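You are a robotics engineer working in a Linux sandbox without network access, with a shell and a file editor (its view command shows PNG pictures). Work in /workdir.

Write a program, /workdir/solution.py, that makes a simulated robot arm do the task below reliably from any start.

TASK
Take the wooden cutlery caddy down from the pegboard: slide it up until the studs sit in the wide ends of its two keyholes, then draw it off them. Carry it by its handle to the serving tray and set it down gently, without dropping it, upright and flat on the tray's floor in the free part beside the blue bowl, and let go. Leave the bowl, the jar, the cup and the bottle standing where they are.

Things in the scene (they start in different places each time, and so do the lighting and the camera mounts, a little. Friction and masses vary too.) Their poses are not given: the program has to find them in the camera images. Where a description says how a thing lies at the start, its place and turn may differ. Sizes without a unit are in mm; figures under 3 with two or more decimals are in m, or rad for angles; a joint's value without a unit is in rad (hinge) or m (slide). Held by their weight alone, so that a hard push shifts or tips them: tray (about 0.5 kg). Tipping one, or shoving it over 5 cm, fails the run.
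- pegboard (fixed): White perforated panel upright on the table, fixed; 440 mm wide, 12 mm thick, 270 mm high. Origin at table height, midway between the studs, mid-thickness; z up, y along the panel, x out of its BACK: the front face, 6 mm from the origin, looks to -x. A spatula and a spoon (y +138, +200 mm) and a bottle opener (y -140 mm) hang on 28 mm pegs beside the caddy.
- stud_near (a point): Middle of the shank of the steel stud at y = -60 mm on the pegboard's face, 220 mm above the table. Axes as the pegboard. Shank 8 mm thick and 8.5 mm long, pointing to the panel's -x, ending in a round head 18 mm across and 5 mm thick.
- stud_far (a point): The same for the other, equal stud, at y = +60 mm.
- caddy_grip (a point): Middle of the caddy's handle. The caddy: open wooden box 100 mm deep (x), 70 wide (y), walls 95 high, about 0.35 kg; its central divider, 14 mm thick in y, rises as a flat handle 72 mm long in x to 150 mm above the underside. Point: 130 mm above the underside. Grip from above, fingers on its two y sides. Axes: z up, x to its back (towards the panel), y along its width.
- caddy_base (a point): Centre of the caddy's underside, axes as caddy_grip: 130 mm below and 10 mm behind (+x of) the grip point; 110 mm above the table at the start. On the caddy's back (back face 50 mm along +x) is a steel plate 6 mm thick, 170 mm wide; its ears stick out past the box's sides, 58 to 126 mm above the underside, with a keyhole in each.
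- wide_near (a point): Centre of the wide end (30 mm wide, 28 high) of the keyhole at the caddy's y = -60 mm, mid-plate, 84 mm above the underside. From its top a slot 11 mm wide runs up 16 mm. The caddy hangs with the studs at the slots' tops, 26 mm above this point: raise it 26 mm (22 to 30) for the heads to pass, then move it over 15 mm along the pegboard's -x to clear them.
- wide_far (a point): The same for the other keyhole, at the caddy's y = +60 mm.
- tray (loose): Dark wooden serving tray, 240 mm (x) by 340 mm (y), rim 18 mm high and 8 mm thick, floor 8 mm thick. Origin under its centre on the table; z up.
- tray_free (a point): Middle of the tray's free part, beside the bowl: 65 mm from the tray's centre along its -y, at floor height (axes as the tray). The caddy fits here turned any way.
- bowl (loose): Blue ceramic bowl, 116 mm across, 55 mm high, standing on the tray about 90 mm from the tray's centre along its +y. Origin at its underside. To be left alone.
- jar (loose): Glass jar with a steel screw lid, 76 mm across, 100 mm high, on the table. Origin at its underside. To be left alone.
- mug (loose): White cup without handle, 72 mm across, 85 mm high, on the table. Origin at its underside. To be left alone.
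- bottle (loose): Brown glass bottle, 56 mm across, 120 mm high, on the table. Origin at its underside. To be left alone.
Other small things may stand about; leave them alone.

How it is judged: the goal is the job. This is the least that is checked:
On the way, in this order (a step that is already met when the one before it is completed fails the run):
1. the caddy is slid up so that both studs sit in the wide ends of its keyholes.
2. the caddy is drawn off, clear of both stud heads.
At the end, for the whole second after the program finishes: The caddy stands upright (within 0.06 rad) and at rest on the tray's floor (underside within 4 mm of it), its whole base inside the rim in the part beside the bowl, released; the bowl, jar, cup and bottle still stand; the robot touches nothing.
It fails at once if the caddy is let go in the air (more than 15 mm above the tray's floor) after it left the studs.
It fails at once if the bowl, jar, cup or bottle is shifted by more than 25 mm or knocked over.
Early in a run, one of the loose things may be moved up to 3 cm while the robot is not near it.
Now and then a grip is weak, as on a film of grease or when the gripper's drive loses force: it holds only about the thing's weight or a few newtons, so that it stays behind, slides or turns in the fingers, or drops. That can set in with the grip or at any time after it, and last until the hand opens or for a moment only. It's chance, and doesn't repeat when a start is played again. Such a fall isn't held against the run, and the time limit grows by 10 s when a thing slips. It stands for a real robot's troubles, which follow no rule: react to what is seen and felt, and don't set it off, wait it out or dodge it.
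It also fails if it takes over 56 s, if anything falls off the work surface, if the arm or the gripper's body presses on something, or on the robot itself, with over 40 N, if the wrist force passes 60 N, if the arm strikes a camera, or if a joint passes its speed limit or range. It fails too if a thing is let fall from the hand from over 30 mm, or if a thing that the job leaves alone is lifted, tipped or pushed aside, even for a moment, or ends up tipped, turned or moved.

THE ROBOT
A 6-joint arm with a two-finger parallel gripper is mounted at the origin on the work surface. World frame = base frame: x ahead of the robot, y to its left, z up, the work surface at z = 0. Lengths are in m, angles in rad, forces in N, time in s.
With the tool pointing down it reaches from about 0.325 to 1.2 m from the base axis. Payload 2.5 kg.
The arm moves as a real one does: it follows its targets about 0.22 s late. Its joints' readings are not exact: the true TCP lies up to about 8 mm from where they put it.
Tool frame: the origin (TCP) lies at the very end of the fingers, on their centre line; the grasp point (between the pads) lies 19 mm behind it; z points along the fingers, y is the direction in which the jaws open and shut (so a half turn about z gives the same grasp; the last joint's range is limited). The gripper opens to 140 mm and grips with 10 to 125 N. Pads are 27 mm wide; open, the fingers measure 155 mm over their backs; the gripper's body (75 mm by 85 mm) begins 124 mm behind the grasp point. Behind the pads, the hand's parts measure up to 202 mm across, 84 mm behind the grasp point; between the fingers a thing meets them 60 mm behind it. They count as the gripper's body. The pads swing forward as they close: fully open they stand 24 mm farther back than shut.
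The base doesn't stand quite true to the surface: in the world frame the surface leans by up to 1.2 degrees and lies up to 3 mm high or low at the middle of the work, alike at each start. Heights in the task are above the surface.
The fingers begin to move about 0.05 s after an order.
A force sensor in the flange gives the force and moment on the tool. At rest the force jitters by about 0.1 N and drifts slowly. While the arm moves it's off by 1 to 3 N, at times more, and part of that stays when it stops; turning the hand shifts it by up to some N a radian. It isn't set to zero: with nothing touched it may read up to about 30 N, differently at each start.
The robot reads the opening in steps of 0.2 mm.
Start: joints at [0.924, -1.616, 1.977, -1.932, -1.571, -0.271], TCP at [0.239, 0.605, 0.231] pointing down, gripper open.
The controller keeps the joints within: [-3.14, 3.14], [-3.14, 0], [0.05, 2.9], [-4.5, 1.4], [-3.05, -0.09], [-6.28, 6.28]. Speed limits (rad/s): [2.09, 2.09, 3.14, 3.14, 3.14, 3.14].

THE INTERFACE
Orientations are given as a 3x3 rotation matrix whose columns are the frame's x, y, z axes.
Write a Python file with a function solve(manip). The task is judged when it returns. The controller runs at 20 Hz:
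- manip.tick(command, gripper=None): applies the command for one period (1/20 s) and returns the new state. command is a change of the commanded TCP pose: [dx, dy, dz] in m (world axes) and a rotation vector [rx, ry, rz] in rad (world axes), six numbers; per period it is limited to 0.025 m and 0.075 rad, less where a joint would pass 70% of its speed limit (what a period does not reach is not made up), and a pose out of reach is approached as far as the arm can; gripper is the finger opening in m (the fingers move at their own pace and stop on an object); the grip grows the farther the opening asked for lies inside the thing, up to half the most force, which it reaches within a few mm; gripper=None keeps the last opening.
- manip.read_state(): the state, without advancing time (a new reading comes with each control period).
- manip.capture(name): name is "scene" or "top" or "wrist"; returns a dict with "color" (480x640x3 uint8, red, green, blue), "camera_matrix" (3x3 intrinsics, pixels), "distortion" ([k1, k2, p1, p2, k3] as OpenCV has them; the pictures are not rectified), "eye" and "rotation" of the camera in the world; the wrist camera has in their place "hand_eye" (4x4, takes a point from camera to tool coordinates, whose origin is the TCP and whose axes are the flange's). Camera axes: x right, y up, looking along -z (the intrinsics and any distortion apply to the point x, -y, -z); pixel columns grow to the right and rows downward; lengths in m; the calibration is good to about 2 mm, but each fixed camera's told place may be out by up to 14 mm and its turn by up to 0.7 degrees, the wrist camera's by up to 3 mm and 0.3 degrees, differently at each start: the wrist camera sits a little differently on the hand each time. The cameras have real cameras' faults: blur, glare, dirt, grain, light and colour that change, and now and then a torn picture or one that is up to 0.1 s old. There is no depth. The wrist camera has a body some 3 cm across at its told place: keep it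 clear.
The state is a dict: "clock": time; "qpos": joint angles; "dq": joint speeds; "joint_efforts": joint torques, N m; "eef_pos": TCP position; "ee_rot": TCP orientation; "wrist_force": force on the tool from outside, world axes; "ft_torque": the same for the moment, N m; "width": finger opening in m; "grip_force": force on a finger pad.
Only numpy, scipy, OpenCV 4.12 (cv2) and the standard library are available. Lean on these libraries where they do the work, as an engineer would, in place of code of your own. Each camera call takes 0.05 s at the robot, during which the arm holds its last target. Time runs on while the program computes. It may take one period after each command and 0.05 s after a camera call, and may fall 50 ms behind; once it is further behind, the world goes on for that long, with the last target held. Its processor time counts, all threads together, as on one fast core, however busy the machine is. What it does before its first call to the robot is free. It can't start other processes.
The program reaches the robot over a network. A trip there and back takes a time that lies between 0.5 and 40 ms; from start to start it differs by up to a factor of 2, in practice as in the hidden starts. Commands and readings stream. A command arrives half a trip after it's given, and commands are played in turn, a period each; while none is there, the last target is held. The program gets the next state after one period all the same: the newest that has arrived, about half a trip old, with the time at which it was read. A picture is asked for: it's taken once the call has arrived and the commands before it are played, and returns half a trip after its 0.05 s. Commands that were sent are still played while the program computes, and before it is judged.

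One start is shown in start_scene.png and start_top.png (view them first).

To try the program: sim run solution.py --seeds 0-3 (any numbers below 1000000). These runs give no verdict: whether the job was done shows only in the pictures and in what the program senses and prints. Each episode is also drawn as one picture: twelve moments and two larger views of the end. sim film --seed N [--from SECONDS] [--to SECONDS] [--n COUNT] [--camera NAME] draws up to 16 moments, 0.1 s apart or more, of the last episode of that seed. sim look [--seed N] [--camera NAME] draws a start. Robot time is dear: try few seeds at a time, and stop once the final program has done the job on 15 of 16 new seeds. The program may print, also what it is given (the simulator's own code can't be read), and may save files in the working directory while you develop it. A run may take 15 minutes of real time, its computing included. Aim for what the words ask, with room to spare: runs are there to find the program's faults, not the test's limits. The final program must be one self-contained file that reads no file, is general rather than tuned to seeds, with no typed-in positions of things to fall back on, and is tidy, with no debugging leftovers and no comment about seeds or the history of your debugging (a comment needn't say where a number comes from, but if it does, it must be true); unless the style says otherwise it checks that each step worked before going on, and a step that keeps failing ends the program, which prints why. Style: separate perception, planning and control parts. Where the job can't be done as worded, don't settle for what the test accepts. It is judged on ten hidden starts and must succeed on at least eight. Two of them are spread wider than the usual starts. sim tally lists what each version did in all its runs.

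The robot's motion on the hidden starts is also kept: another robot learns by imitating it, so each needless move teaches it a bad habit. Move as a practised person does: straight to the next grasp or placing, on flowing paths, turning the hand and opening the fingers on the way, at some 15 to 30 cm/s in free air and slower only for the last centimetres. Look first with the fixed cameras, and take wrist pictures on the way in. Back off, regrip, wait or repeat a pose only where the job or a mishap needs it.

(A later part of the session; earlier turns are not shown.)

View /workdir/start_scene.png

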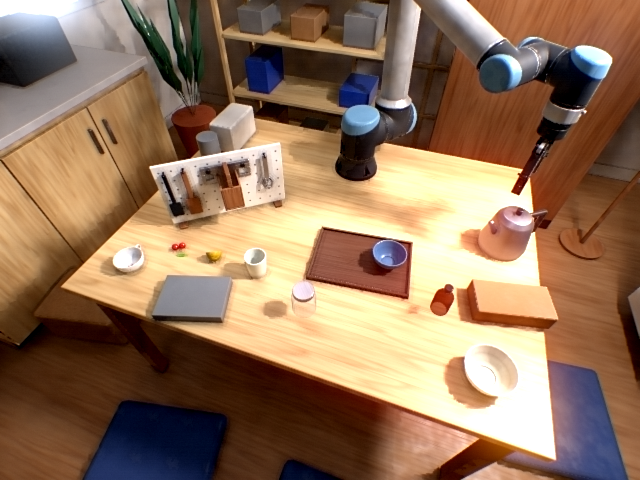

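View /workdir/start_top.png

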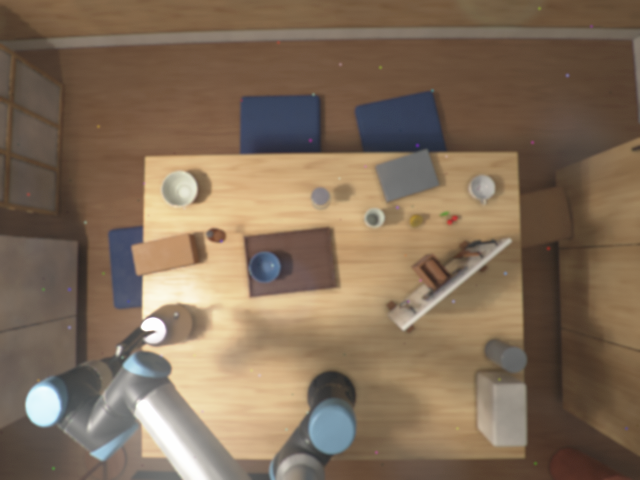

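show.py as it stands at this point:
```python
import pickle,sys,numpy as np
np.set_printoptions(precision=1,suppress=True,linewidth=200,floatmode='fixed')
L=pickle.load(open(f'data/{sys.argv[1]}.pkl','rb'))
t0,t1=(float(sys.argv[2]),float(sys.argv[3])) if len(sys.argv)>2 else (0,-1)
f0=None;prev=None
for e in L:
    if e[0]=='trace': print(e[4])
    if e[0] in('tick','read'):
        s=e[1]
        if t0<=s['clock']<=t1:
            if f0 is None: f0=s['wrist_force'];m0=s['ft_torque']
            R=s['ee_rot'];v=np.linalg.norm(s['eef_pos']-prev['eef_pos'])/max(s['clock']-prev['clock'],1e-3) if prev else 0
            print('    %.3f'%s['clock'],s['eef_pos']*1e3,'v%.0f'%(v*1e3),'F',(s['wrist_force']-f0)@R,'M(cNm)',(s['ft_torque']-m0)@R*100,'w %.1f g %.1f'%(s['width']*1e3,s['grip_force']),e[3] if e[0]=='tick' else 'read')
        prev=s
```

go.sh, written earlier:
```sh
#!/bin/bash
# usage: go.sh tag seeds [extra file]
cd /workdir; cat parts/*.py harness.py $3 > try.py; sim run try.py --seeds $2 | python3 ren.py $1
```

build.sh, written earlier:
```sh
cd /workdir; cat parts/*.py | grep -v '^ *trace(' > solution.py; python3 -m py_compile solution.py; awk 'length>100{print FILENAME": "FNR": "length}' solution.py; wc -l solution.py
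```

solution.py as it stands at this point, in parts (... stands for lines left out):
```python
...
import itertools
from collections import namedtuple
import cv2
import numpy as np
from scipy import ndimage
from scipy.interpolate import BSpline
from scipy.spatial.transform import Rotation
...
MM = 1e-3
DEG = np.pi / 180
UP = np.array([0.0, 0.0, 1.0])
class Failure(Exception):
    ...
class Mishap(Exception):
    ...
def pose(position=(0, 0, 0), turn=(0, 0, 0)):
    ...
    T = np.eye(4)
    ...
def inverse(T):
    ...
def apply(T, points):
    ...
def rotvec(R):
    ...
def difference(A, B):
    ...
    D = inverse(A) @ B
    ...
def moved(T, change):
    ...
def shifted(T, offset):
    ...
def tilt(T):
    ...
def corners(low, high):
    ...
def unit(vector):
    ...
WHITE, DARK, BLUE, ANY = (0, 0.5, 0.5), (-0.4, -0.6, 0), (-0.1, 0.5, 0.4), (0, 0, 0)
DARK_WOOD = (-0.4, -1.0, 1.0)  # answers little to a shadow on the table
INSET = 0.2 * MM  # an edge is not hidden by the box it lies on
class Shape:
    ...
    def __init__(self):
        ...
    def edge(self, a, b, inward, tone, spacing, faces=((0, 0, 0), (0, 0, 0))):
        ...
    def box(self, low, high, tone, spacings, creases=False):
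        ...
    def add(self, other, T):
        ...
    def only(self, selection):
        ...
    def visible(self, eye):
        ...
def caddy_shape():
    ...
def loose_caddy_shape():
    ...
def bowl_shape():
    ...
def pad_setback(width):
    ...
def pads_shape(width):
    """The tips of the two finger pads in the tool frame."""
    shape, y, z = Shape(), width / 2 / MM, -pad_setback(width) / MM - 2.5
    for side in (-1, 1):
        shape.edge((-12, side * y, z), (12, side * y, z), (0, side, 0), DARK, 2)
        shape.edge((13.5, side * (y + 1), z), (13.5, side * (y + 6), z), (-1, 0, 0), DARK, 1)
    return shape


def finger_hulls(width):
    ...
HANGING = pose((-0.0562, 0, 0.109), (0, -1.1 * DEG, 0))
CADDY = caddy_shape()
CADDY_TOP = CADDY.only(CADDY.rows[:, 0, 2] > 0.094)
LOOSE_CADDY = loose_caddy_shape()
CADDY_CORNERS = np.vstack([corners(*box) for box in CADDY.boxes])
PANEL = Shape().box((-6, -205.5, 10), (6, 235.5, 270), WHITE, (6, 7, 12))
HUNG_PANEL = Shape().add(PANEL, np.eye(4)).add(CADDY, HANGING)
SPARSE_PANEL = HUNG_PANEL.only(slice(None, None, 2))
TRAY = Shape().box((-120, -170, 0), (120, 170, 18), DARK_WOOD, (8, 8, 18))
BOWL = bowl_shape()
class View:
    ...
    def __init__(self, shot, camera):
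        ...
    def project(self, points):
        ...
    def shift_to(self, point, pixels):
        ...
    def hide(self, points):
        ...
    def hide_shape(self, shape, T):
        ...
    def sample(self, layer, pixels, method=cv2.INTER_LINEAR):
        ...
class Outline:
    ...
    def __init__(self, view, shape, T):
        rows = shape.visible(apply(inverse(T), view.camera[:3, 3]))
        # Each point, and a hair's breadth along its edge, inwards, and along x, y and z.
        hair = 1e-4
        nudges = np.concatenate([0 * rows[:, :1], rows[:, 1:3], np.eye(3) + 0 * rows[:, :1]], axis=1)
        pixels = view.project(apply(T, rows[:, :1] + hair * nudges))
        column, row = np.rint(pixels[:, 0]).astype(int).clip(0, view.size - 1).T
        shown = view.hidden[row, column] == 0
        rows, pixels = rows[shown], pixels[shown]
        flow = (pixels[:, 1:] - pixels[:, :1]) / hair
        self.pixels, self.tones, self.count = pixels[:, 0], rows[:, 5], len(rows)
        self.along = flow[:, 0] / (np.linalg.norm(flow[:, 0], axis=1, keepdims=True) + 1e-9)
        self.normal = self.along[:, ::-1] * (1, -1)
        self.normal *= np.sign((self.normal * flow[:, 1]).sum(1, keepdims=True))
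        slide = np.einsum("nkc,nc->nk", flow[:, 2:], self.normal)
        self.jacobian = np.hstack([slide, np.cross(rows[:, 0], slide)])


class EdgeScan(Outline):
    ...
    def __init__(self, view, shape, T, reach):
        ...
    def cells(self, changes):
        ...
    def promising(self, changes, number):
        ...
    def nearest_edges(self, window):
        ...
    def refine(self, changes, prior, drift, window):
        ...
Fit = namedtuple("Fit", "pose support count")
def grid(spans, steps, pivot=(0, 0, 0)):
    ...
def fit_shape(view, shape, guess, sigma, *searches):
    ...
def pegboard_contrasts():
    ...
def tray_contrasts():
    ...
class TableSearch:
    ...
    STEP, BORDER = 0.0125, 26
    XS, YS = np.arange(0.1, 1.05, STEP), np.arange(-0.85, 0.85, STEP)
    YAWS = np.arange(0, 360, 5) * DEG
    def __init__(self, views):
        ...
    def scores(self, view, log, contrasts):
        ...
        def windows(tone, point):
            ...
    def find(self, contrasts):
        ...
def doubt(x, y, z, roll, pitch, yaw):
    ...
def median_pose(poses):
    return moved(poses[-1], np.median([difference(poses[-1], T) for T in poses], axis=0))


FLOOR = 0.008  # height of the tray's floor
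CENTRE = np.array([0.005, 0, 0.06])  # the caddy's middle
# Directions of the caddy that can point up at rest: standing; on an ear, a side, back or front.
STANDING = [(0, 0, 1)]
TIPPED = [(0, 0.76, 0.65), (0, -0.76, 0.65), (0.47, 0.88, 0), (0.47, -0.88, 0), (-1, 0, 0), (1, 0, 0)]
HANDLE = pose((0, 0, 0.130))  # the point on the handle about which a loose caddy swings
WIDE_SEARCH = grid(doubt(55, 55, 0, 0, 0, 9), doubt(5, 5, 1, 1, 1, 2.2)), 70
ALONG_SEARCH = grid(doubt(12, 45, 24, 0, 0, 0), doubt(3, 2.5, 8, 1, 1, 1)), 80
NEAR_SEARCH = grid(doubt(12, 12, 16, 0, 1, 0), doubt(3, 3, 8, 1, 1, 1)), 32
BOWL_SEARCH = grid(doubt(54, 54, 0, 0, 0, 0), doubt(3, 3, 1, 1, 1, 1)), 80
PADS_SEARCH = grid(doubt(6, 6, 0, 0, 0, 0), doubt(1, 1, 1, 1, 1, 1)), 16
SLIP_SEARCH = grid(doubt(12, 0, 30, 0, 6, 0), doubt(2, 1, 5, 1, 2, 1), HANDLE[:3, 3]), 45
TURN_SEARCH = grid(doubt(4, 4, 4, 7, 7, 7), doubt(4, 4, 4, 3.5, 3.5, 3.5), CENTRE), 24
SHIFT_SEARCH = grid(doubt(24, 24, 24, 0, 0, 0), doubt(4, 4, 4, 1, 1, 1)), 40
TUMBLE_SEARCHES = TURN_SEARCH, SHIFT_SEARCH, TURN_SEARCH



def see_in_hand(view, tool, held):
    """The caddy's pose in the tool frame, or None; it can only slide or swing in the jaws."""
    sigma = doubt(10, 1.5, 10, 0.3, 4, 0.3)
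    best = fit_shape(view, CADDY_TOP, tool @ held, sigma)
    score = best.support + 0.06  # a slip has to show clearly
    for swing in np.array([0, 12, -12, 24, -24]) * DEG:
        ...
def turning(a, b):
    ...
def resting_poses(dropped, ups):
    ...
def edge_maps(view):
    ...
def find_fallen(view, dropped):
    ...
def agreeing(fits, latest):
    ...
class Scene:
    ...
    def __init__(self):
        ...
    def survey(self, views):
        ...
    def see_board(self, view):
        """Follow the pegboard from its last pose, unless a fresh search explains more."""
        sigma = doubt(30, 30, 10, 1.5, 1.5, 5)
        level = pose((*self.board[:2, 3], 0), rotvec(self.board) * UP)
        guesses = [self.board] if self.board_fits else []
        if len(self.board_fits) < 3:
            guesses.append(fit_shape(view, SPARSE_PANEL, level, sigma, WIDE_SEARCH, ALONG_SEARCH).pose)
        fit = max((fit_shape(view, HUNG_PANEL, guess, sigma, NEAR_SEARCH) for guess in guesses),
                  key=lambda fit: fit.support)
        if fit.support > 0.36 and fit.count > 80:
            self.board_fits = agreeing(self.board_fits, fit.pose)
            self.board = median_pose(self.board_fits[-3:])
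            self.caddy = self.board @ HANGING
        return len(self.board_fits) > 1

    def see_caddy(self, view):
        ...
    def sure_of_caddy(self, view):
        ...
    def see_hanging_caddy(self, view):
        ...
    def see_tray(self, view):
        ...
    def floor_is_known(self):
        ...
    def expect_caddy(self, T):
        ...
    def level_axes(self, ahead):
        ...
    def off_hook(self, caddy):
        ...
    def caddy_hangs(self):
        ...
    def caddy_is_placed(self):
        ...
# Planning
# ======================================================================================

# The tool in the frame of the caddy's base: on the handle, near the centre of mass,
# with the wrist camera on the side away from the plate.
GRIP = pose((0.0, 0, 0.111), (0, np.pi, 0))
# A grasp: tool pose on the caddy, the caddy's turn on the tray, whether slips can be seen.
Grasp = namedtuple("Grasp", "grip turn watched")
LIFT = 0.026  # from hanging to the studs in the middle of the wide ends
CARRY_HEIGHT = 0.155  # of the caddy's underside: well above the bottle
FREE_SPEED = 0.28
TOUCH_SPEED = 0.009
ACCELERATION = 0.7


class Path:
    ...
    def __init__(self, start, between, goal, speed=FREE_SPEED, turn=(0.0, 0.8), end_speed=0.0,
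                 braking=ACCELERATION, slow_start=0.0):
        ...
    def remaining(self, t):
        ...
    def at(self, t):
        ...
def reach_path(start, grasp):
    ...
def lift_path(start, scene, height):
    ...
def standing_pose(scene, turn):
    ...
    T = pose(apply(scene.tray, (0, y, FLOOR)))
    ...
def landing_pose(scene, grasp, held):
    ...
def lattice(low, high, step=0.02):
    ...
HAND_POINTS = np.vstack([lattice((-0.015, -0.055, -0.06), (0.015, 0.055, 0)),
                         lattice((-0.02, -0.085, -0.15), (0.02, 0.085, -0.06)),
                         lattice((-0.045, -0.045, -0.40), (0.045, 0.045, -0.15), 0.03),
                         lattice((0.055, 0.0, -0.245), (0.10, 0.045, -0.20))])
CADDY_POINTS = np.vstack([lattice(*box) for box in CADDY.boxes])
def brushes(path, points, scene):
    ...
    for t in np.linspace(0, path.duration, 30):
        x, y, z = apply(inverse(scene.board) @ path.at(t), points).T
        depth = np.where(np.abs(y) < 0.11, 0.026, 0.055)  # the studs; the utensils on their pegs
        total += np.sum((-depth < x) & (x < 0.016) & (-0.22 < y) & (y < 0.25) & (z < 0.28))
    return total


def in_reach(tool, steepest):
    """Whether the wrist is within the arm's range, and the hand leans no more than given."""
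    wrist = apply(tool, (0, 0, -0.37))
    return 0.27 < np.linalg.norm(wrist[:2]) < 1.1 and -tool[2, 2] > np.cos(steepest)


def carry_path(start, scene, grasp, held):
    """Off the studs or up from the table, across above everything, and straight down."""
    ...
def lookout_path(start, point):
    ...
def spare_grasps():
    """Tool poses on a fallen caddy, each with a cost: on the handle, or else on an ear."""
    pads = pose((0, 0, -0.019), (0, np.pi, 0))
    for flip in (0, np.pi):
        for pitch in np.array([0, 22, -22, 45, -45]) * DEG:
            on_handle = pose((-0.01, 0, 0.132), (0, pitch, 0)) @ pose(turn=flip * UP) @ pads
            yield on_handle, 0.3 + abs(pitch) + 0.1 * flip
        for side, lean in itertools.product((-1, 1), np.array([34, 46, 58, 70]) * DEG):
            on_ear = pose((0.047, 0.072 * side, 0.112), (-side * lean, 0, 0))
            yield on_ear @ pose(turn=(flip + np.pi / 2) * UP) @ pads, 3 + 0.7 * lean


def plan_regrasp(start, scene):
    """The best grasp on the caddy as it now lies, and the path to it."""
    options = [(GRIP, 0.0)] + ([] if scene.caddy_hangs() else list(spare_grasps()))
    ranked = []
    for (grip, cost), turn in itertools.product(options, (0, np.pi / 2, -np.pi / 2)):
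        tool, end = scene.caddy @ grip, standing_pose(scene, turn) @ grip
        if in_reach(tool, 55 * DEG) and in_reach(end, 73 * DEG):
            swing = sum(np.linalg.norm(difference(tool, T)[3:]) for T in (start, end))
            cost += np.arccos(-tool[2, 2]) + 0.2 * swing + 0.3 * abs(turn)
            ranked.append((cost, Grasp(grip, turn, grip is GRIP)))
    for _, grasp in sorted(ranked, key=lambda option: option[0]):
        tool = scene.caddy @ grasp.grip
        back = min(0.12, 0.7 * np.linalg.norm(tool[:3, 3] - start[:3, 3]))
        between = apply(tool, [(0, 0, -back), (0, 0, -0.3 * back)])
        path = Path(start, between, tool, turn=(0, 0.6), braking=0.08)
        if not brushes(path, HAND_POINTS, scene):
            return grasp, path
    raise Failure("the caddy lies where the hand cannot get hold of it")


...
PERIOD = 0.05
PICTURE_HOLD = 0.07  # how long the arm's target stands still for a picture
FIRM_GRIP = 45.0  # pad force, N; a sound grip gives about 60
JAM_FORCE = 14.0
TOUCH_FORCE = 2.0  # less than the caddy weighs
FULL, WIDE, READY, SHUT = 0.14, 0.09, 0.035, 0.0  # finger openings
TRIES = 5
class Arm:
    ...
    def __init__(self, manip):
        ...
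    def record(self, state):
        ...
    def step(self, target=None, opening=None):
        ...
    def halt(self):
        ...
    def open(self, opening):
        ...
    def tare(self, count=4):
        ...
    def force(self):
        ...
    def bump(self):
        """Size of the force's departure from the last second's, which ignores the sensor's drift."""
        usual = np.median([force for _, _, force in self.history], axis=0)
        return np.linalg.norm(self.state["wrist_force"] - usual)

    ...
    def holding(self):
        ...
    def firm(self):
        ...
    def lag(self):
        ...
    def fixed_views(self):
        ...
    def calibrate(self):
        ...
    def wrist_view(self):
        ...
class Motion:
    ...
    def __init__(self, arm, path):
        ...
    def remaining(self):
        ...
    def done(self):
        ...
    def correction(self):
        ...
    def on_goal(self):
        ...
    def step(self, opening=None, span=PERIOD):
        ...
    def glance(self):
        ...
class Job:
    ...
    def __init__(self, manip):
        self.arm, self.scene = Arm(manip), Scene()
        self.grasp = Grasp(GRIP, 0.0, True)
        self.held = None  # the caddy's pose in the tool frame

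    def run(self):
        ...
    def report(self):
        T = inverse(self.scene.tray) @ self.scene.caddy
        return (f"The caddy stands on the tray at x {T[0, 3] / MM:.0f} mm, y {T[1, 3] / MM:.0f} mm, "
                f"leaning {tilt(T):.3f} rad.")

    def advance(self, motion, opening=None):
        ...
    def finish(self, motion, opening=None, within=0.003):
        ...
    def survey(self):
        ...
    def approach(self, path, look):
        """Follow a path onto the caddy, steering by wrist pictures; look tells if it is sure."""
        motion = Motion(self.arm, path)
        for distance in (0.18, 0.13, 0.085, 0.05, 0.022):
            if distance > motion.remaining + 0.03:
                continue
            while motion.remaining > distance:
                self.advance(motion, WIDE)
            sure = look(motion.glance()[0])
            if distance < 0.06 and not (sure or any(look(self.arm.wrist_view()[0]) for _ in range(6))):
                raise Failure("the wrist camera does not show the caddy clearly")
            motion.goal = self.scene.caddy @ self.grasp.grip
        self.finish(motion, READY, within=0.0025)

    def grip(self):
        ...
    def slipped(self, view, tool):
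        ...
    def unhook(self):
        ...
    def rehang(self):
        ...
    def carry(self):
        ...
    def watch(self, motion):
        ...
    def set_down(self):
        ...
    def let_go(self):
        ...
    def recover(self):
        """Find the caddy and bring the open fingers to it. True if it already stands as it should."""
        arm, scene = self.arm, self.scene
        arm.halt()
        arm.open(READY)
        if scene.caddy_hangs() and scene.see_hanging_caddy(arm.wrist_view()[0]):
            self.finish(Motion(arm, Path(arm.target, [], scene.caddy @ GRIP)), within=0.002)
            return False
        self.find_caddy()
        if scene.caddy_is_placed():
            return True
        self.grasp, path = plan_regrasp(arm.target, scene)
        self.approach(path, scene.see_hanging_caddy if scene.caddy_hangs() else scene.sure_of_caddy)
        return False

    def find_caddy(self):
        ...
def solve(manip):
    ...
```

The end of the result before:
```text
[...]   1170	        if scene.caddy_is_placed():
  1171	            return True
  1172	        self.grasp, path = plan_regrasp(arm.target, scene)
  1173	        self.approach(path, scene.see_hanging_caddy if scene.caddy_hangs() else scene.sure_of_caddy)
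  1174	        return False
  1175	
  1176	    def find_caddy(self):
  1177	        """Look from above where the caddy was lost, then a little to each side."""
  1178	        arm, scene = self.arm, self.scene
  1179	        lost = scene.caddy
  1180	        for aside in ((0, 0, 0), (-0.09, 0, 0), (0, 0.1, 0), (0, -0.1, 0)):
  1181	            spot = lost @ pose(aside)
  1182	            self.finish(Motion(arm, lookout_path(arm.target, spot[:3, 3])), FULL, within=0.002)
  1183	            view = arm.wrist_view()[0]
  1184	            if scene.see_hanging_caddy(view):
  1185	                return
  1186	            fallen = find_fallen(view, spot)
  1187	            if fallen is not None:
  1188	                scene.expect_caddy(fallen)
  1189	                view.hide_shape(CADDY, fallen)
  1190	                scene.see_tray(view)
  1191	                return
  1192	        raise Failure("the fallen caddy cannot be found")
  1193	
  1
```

```bash
cd /workdir && cp -r parts parts_bak && python3 - <<'E'
import glob
def sub(old,new):
    n=0
    for f in glob.glob('parts/*.py'):
        s=open(f).read()
        if old in s:
            n+=s.count(old); open(f,'w').write(s.replace(old,new))
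    assert n==1,(n,old)
sub("""        nudges = np.concatenate([0 * rows[:, :1], rows[:, 1:3], np.eye(3) + 0 * rows[:, :1]], axis=1)
""","""        none = np.zeros_like(rows[:, :1])
        nudges = np.concatenate([none, rows[:, 1:3], none + np.eye(3)], axis=1)
""")
sub("""TIPPED = [(0, 0.76, 0.65), (0, -0.76, 0.65), (0.47, 0.88, 0), (0.47, -0.88, 0), (-1, 0, 0), (1, 0, 0)]
""","""TIPPED = [(0, 0.76, 0.65), (0, -0.76, 0.65), (0.47, 0.88, 0), (0.47, -0.88, 0),
          (-1, 0, 0), (1, 0, 0)]
""")
sub("""            guesses.append(fit_shape(view, SPARSE_PANEL, level, sigma, WIDE_SEARCH, ALONG_SEARCH).pose)
""","""            fresh = fit_shape(view, SPARSE_PANEL, level, sigma, WIDE_SEARCH, ALONG_SEARCH)
            guesses.append(fresh.pose)
""")
sub('''"""Size of the force's departure from the last second's, which ignores the sensor's drift."""''','''"""How far the force departs from the last second's, which ignores the sensor's drift."""''')
sub("""        return (f"The caddy stands on the tray at x {T[0, 3] / MM:.0f} mm, y {T[1, 3] / MM:.0f} mm, "
                f"leaning {tilt(T):.3f} rad.")
""","""        x, y, _ = T[:3, 3] / MM
        return f"The caddy stands on the tray at x {x:.0f} mm, y {y:.0f} mm, lean {tilt(T):.3f} rad."
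""".replace("The caddy stands on the tray at x {x:.0f} mm, y {y:.0f} mm, lean {tilt(T):.3f} rad.","The caddy stands on the tray at ({x:.0f}, {y:.0f}) mm, leaning {tilt(T):.3f} rad."))
sub("""            if distance < 0.06 and not (sure or any(look(self.arm.wrist_view()[0]) for _ in range(6))):
""","""            more_looks = (look(self.arm.wrist_view()[0]) for _ in range(6))
            if distance < 0.06 and not (sure or any(more_looks)):
""")
sub('''"""Find the caddy and bring the open fingers to it. True if it already stands as it should."""''','''"""Find the caddy and bring the open fingers to it. True if it is already in place."""''')
sub("TURN_SEARCH, SHIFT_SEARCH, TURN_SEARCH\n\n\n\n","TURN_SEARCH, SHIFT_SEARCH, TURN_SEARCH\n\n\n")
sub('''"""The tips of the two finger pads in the tool frame."""''','''"""The tips of the two finger pads in the tool frame; their edges show 2.5 mm short."""''')
sub('''"""Tool poses on a fallen caddy, each with a cost: on the handle, or else on an ear."""''','''"""Tool poses on the handle of a fallen caddy, each with a cost."""''')
sub("""    for flip in (0, np.pi):
        for pitch in np.array([0, 22, -22, 45, -45]) * DEG:
            on_handle = pose((-0.01, 0, 0.132), (0, pitch, 0)) @ pose(turn=flip * UP) @ pads
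            yield on_handle, 0.3 + abs(pitch) + 0.1 * flip
        for side, lean in itertools.product((-1, 1), np.array([34, 46, 58, 70]) * DEG):
            on_ear = pose((0.047, 0.072 * side, 0.112), (-side * lean, 0, 0))
            yield on_ear @ pose(turn=(flip + np.pi / 2) * UP) @ pads, 3 + 0.7 * lean
""","""    for flip, pitch in itertools.product((0, np.pi), np.array([0, 22, -22, 45, -45]) * DEG):
        on_handle = pose((-0.01, 0, 0.132), (0, pitch, 0)) @ pose(turn=flip * UP) @ pads
        yield on_handle, 0.3 + abs(pitch) + 0.1 * flip
""")
sub("""def in_reach(tool, steepest):
    \"\"\"Whether the wrist is within the arm's range, and the hand leans no more than given.\"\"\"
""","""def in_reach(tool):
    \"\"\"Whether the wrist is within the arm's range, and the hand does not lean too far.\"\"\"
""")
sub("np.cos(steepest)","np.cos(55 * DEG)")
sub("in_reach(tool, 55 * DEG) and in_reach(end, 73 * DEG)","in_reach(tool) and in_reach(end)")
sub("the caddy lies where the hand cannot get hold of it","the caddy lies so that the hand cannot get at its handle")
sub("""scene.see_hanging_caddy(arm.wrist_view()[0]):
            self.finish(""","""scene.see_hanging_caddy(arm.wrist_view()[0]):
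            self.grasp = USUAL_GRASP
            self.finish(""")
sub("        self.grasp = Grasp(GRIP, 0.0, True)\n","        self.grasp = USUAL_GRASP\n")
sub('''Grasp = namedtuple("Grasp", "grip turn watched")
''','''Grasp = namedtuple("Grasp", "grip turn watched")
USUAL_GRASP = Grasp(GRIP, 0.0, True)
''')
E
bash build.sh; tail -12 solution.py; grep -n "in_reach" parts/*.py *.py | grep -v solution; cat mkinj.py go.sh
```

```text
1200 solution.py
                scene.expect_caddy(fallen)
                view.hide_shape(CADDY, fallen)
                scene.see_tray(view)
                return
        raise Failure("the fallen caddy cannot be found")


def solve(manip):
    try:
        print(Job(manip).run())
    except Failure as failure:
        print(f"Stopped: {failure}.")
parts/d_plan.py:110:def in_reach(tool):
parts/d_plan.py:156:        if in_reach(tool) and in_reach(end):
try.py:762:def in_reach(tool, steepest):
try.py:812:        if in_reach(tool, 55 * DEG) and in_reach(end, 73 * DEG):
import sys,pickle
d={}
for a in sys.argv[1:]:
    seed,t,n,w=a.split(':');k=pickle.load(open(f'data/start_{seed}.pkl','rb'))['scene']['eye'][0]
    d[str(int(k*1e9)%10**8)]=(float(t),int(n),float(w))
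open('inj.py','w').write(open('inject.py').read().replace('__INJ__',repr(d)))
#!/bin/bash
# usage: go.sh tag seeds [extra file]
cd /workdir; cat parts/*.py harness.py $3 > try.py; sim run try.py --seeds $2 | python3 ren.py $1
```

```bash
cd /workdir && export OMP_NUM_THREADS=1 OPENBLAS_NUM_THREADS=1; cat inject.py; python3 mkinj.py 13:0.75:8:0.014 && ./go.sh f 13 inj.py; python3 show.py f_13 | head -80
```

```text

# fault injection: loosen the fingers for some ticks, a given time after the first grip
INJ=__INJ__
_tick=_Spy.tick
def _inj(s,c,gripper=None):
    if gripper is not None: s.g=gripper
    if not hasattr(s,'plan'):
        k=[e for e in _LOG if e[0]=='shot'][0][2]['eye'][0]
        s.plan=list(INJ[str(int(k*1e9)%10**8)]);s.t0=None;s.g=gripper
    if s.t0 is None and s.g==0: s.t0=s.t
    if s.t0 is not None and s.t>s.t0+s.plan[0] and s.plan[1]>0:
        s.plan[1]-=1;trace('inject');return _tick(s,c,max(s.plan[2],s.g))
    return _tick(s,c,s.g)
_Spy.tick=_inj
seed 13: ran (16.74 s, 0.2 s of it while the program computed)
  peaks (forces smoothed over 0.04 s; joint_speed as a share of its limit): {'wrist_N': 53.14, 'joint_speed': 0.29}
  printed:
    At 7.2 s the caddy did not come up with the hand.
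    The caddy stands on the tray at (1, -70) mm, leaning 0.005 rad.
    /workdir/data/s_87685806.pkl
seed 13 drawn, picture: /workdir/pics/film_38_13.png
1 run
0.00 pads [-0.2 1.8 -0.8 | -0.00 0.00 0.00] 0.972 34
0.00 survey 0.991 1.000 [537.5 -350.0 0.0 | 0.00 0.00 -140.00] [550.0 287.5 0.0 | 0.00 0.00 5.00]
4.20 board [538.2 -353.8 6.6 | 0.99 -0.90 -141.81] 0.569 200
4.48 board [538.1 -355.3 5.7 | 0.89 -0.91 -141.88] 0.628 240
4.77 board [538.6 -355.9 6.1 | 1.01 -0.85 -141.79] 0.661 251
5.05 board [538.5 -356.1 6.6 | 1.06 -0.84 -141.78] 0.633 237
5.33 board [538.5 -355.9 8.1 | 1.00 -0.84 -141.75] 0.618 220
6.11 closed 0.012 61.670 [-1.94787328  1.92987152  7.10672952]
6.11 held (0.3 0.1 1.9 | -0.20 0.28 -0.09) 0.687 77
6.61 inject 
6.74 held (-0.0 0.1 -0.1 | -0.03 0.03 -0.01) 0.691 77
6.74 inject 
6.79 inject 
6.84 inject 
6.89 inject 
6.94 inject 
6.99 inject 
7.04 inject 
7.24 MISHAP the caddy did not come up with the hand
7.52 caddy [583.1 -318.8 116.1 | 0.51 -1.76 -141.77] 0.575 110
8.40 closed 0.012 61.423 [-0.55249113  0.97645727  5.4898962 ]
8.40 held (0.3 0.3 2.0 | -0.21 0.24 -0.10) 0.690 77
9.03 held (-0.1 0.2 0.2 | 0.02 0.02 -0.04) 0.688 77
9.03 lifted [ 0.36542824  0.33552302 -3.68669141]
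9.61 held (-0.1 0.2 0.2 | 0.03 0.00 -0.04) 0.702 77
9.61 bowl [542.2 377.2 7.0 | -0.65 0.07 5.00] 0.000 0
9.61 tray [550.0 287.5 0.0 | -0.65 0.07 5.00] 0.000 0
9.99 held (-0.0 0.1 0.1 | 0.02 0.09 -0.07) 0.708 77
9.99 bowl [542.2 377.2 7.0 | -0.65 0.07 5.00] 0.000 0
9.99 tray [550.0 287.5 0.0 | -0.65 0.07 5.00] 0.000 0
10.38 held (0.0 0.1 -0.1 | 0.02 0.13 0.01) 0.722 77
10.38 bowl [542.2 377.2 7.0 | -0.65 0.07 5.00] 0.000 0
10.38 tray [550.0 287.5 0.0 | -0.65 0.07 5.00] 0.000 0
10.76 held (0.1 0.1 0.1 | 0.09 0.21 0.00) 0.695 77
10.76 bowl [542.2 377.2 7.0 | -0.65 0.07 5.00] 0.000 0
10.76 tray [556.4 282.2 0.1 | -0.64 0.12 9.22] 0.764 27
11.13 held (0.4 0.1 -0.1 | 0.11 0.20 0.10) 0.710 77
11.13 bowl [542.2 377.2 7.0 | -0.65 0.07 5.00] 0.000 0
11.13 tray [560.4 271.2 0.2 | -0.64 0.12 8.88] 0.638 50
11.52 held (0.2 0.1 -0.2 | 0.02 0.08 0.03) 0.727 77
11.52 bowl [542.2 377.2 7.0 | -0.65 0.07 5.00] 0.000 0
11.52 tray [527.9 287.6 0.0 | -0.64 0.16 12.57] 0.514 69
11.90 held (0.0 0.1 0.3 | -0.02 0.21 -0.09) 0.703 77
11.90 bowl [508.3 375.5 7.0 | -0.64 0.16 12.57] 0.000 0
11.90 tray [545.0 274.1 0.2 | -0.64 0.12 8.99] 0.653 65
12.28 held (0.0 0.2 0.8 | -0.02 0.15 -0.15) 0.712 77
12.28 bowl [520.8 366.1 9.5 | -0.64 0.14 10.78] 0.959 40
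12.28 tray [543.1 287.6 2.4 | -0.65 0.11 8.38] 0.565 79
12.66 held (0.1 0.2 0.7 | -0.03 0.13 -0.11) 0.685 77
12.66 bowl [520.4 367.0 9.1 | -0.64 0.14 10.78] 0.957 48
12.66 tray [541.7 289.3 2.2 | -0.64 0.11 8.54] 0.453 82
13.04 held (0.1 0.2 0.7 | -0.02 0.14 -0.12) 0.696 77
13.42 held (-0.0 0.2 1.0 | -0.03 0.05 -0.09) 0.707 77
13.42 touch [553.0 221.0 120.5 | 179.88 0.88 98.86]
14.22 contact [552.8 221.0 119.3 | 179.91 0.88 98.86] 4.358
14.35 held (0.0 0.1 1.1 | -0.18 0.19 -0.05) 0.748 77
15.38 caddy [554.1 219.9 9.1 | 0.05 -0.39 -81.42] 0.697 155
15.38 final (-0.2 1.2 -1.8 | 0.16 0.25 -0.18)
```

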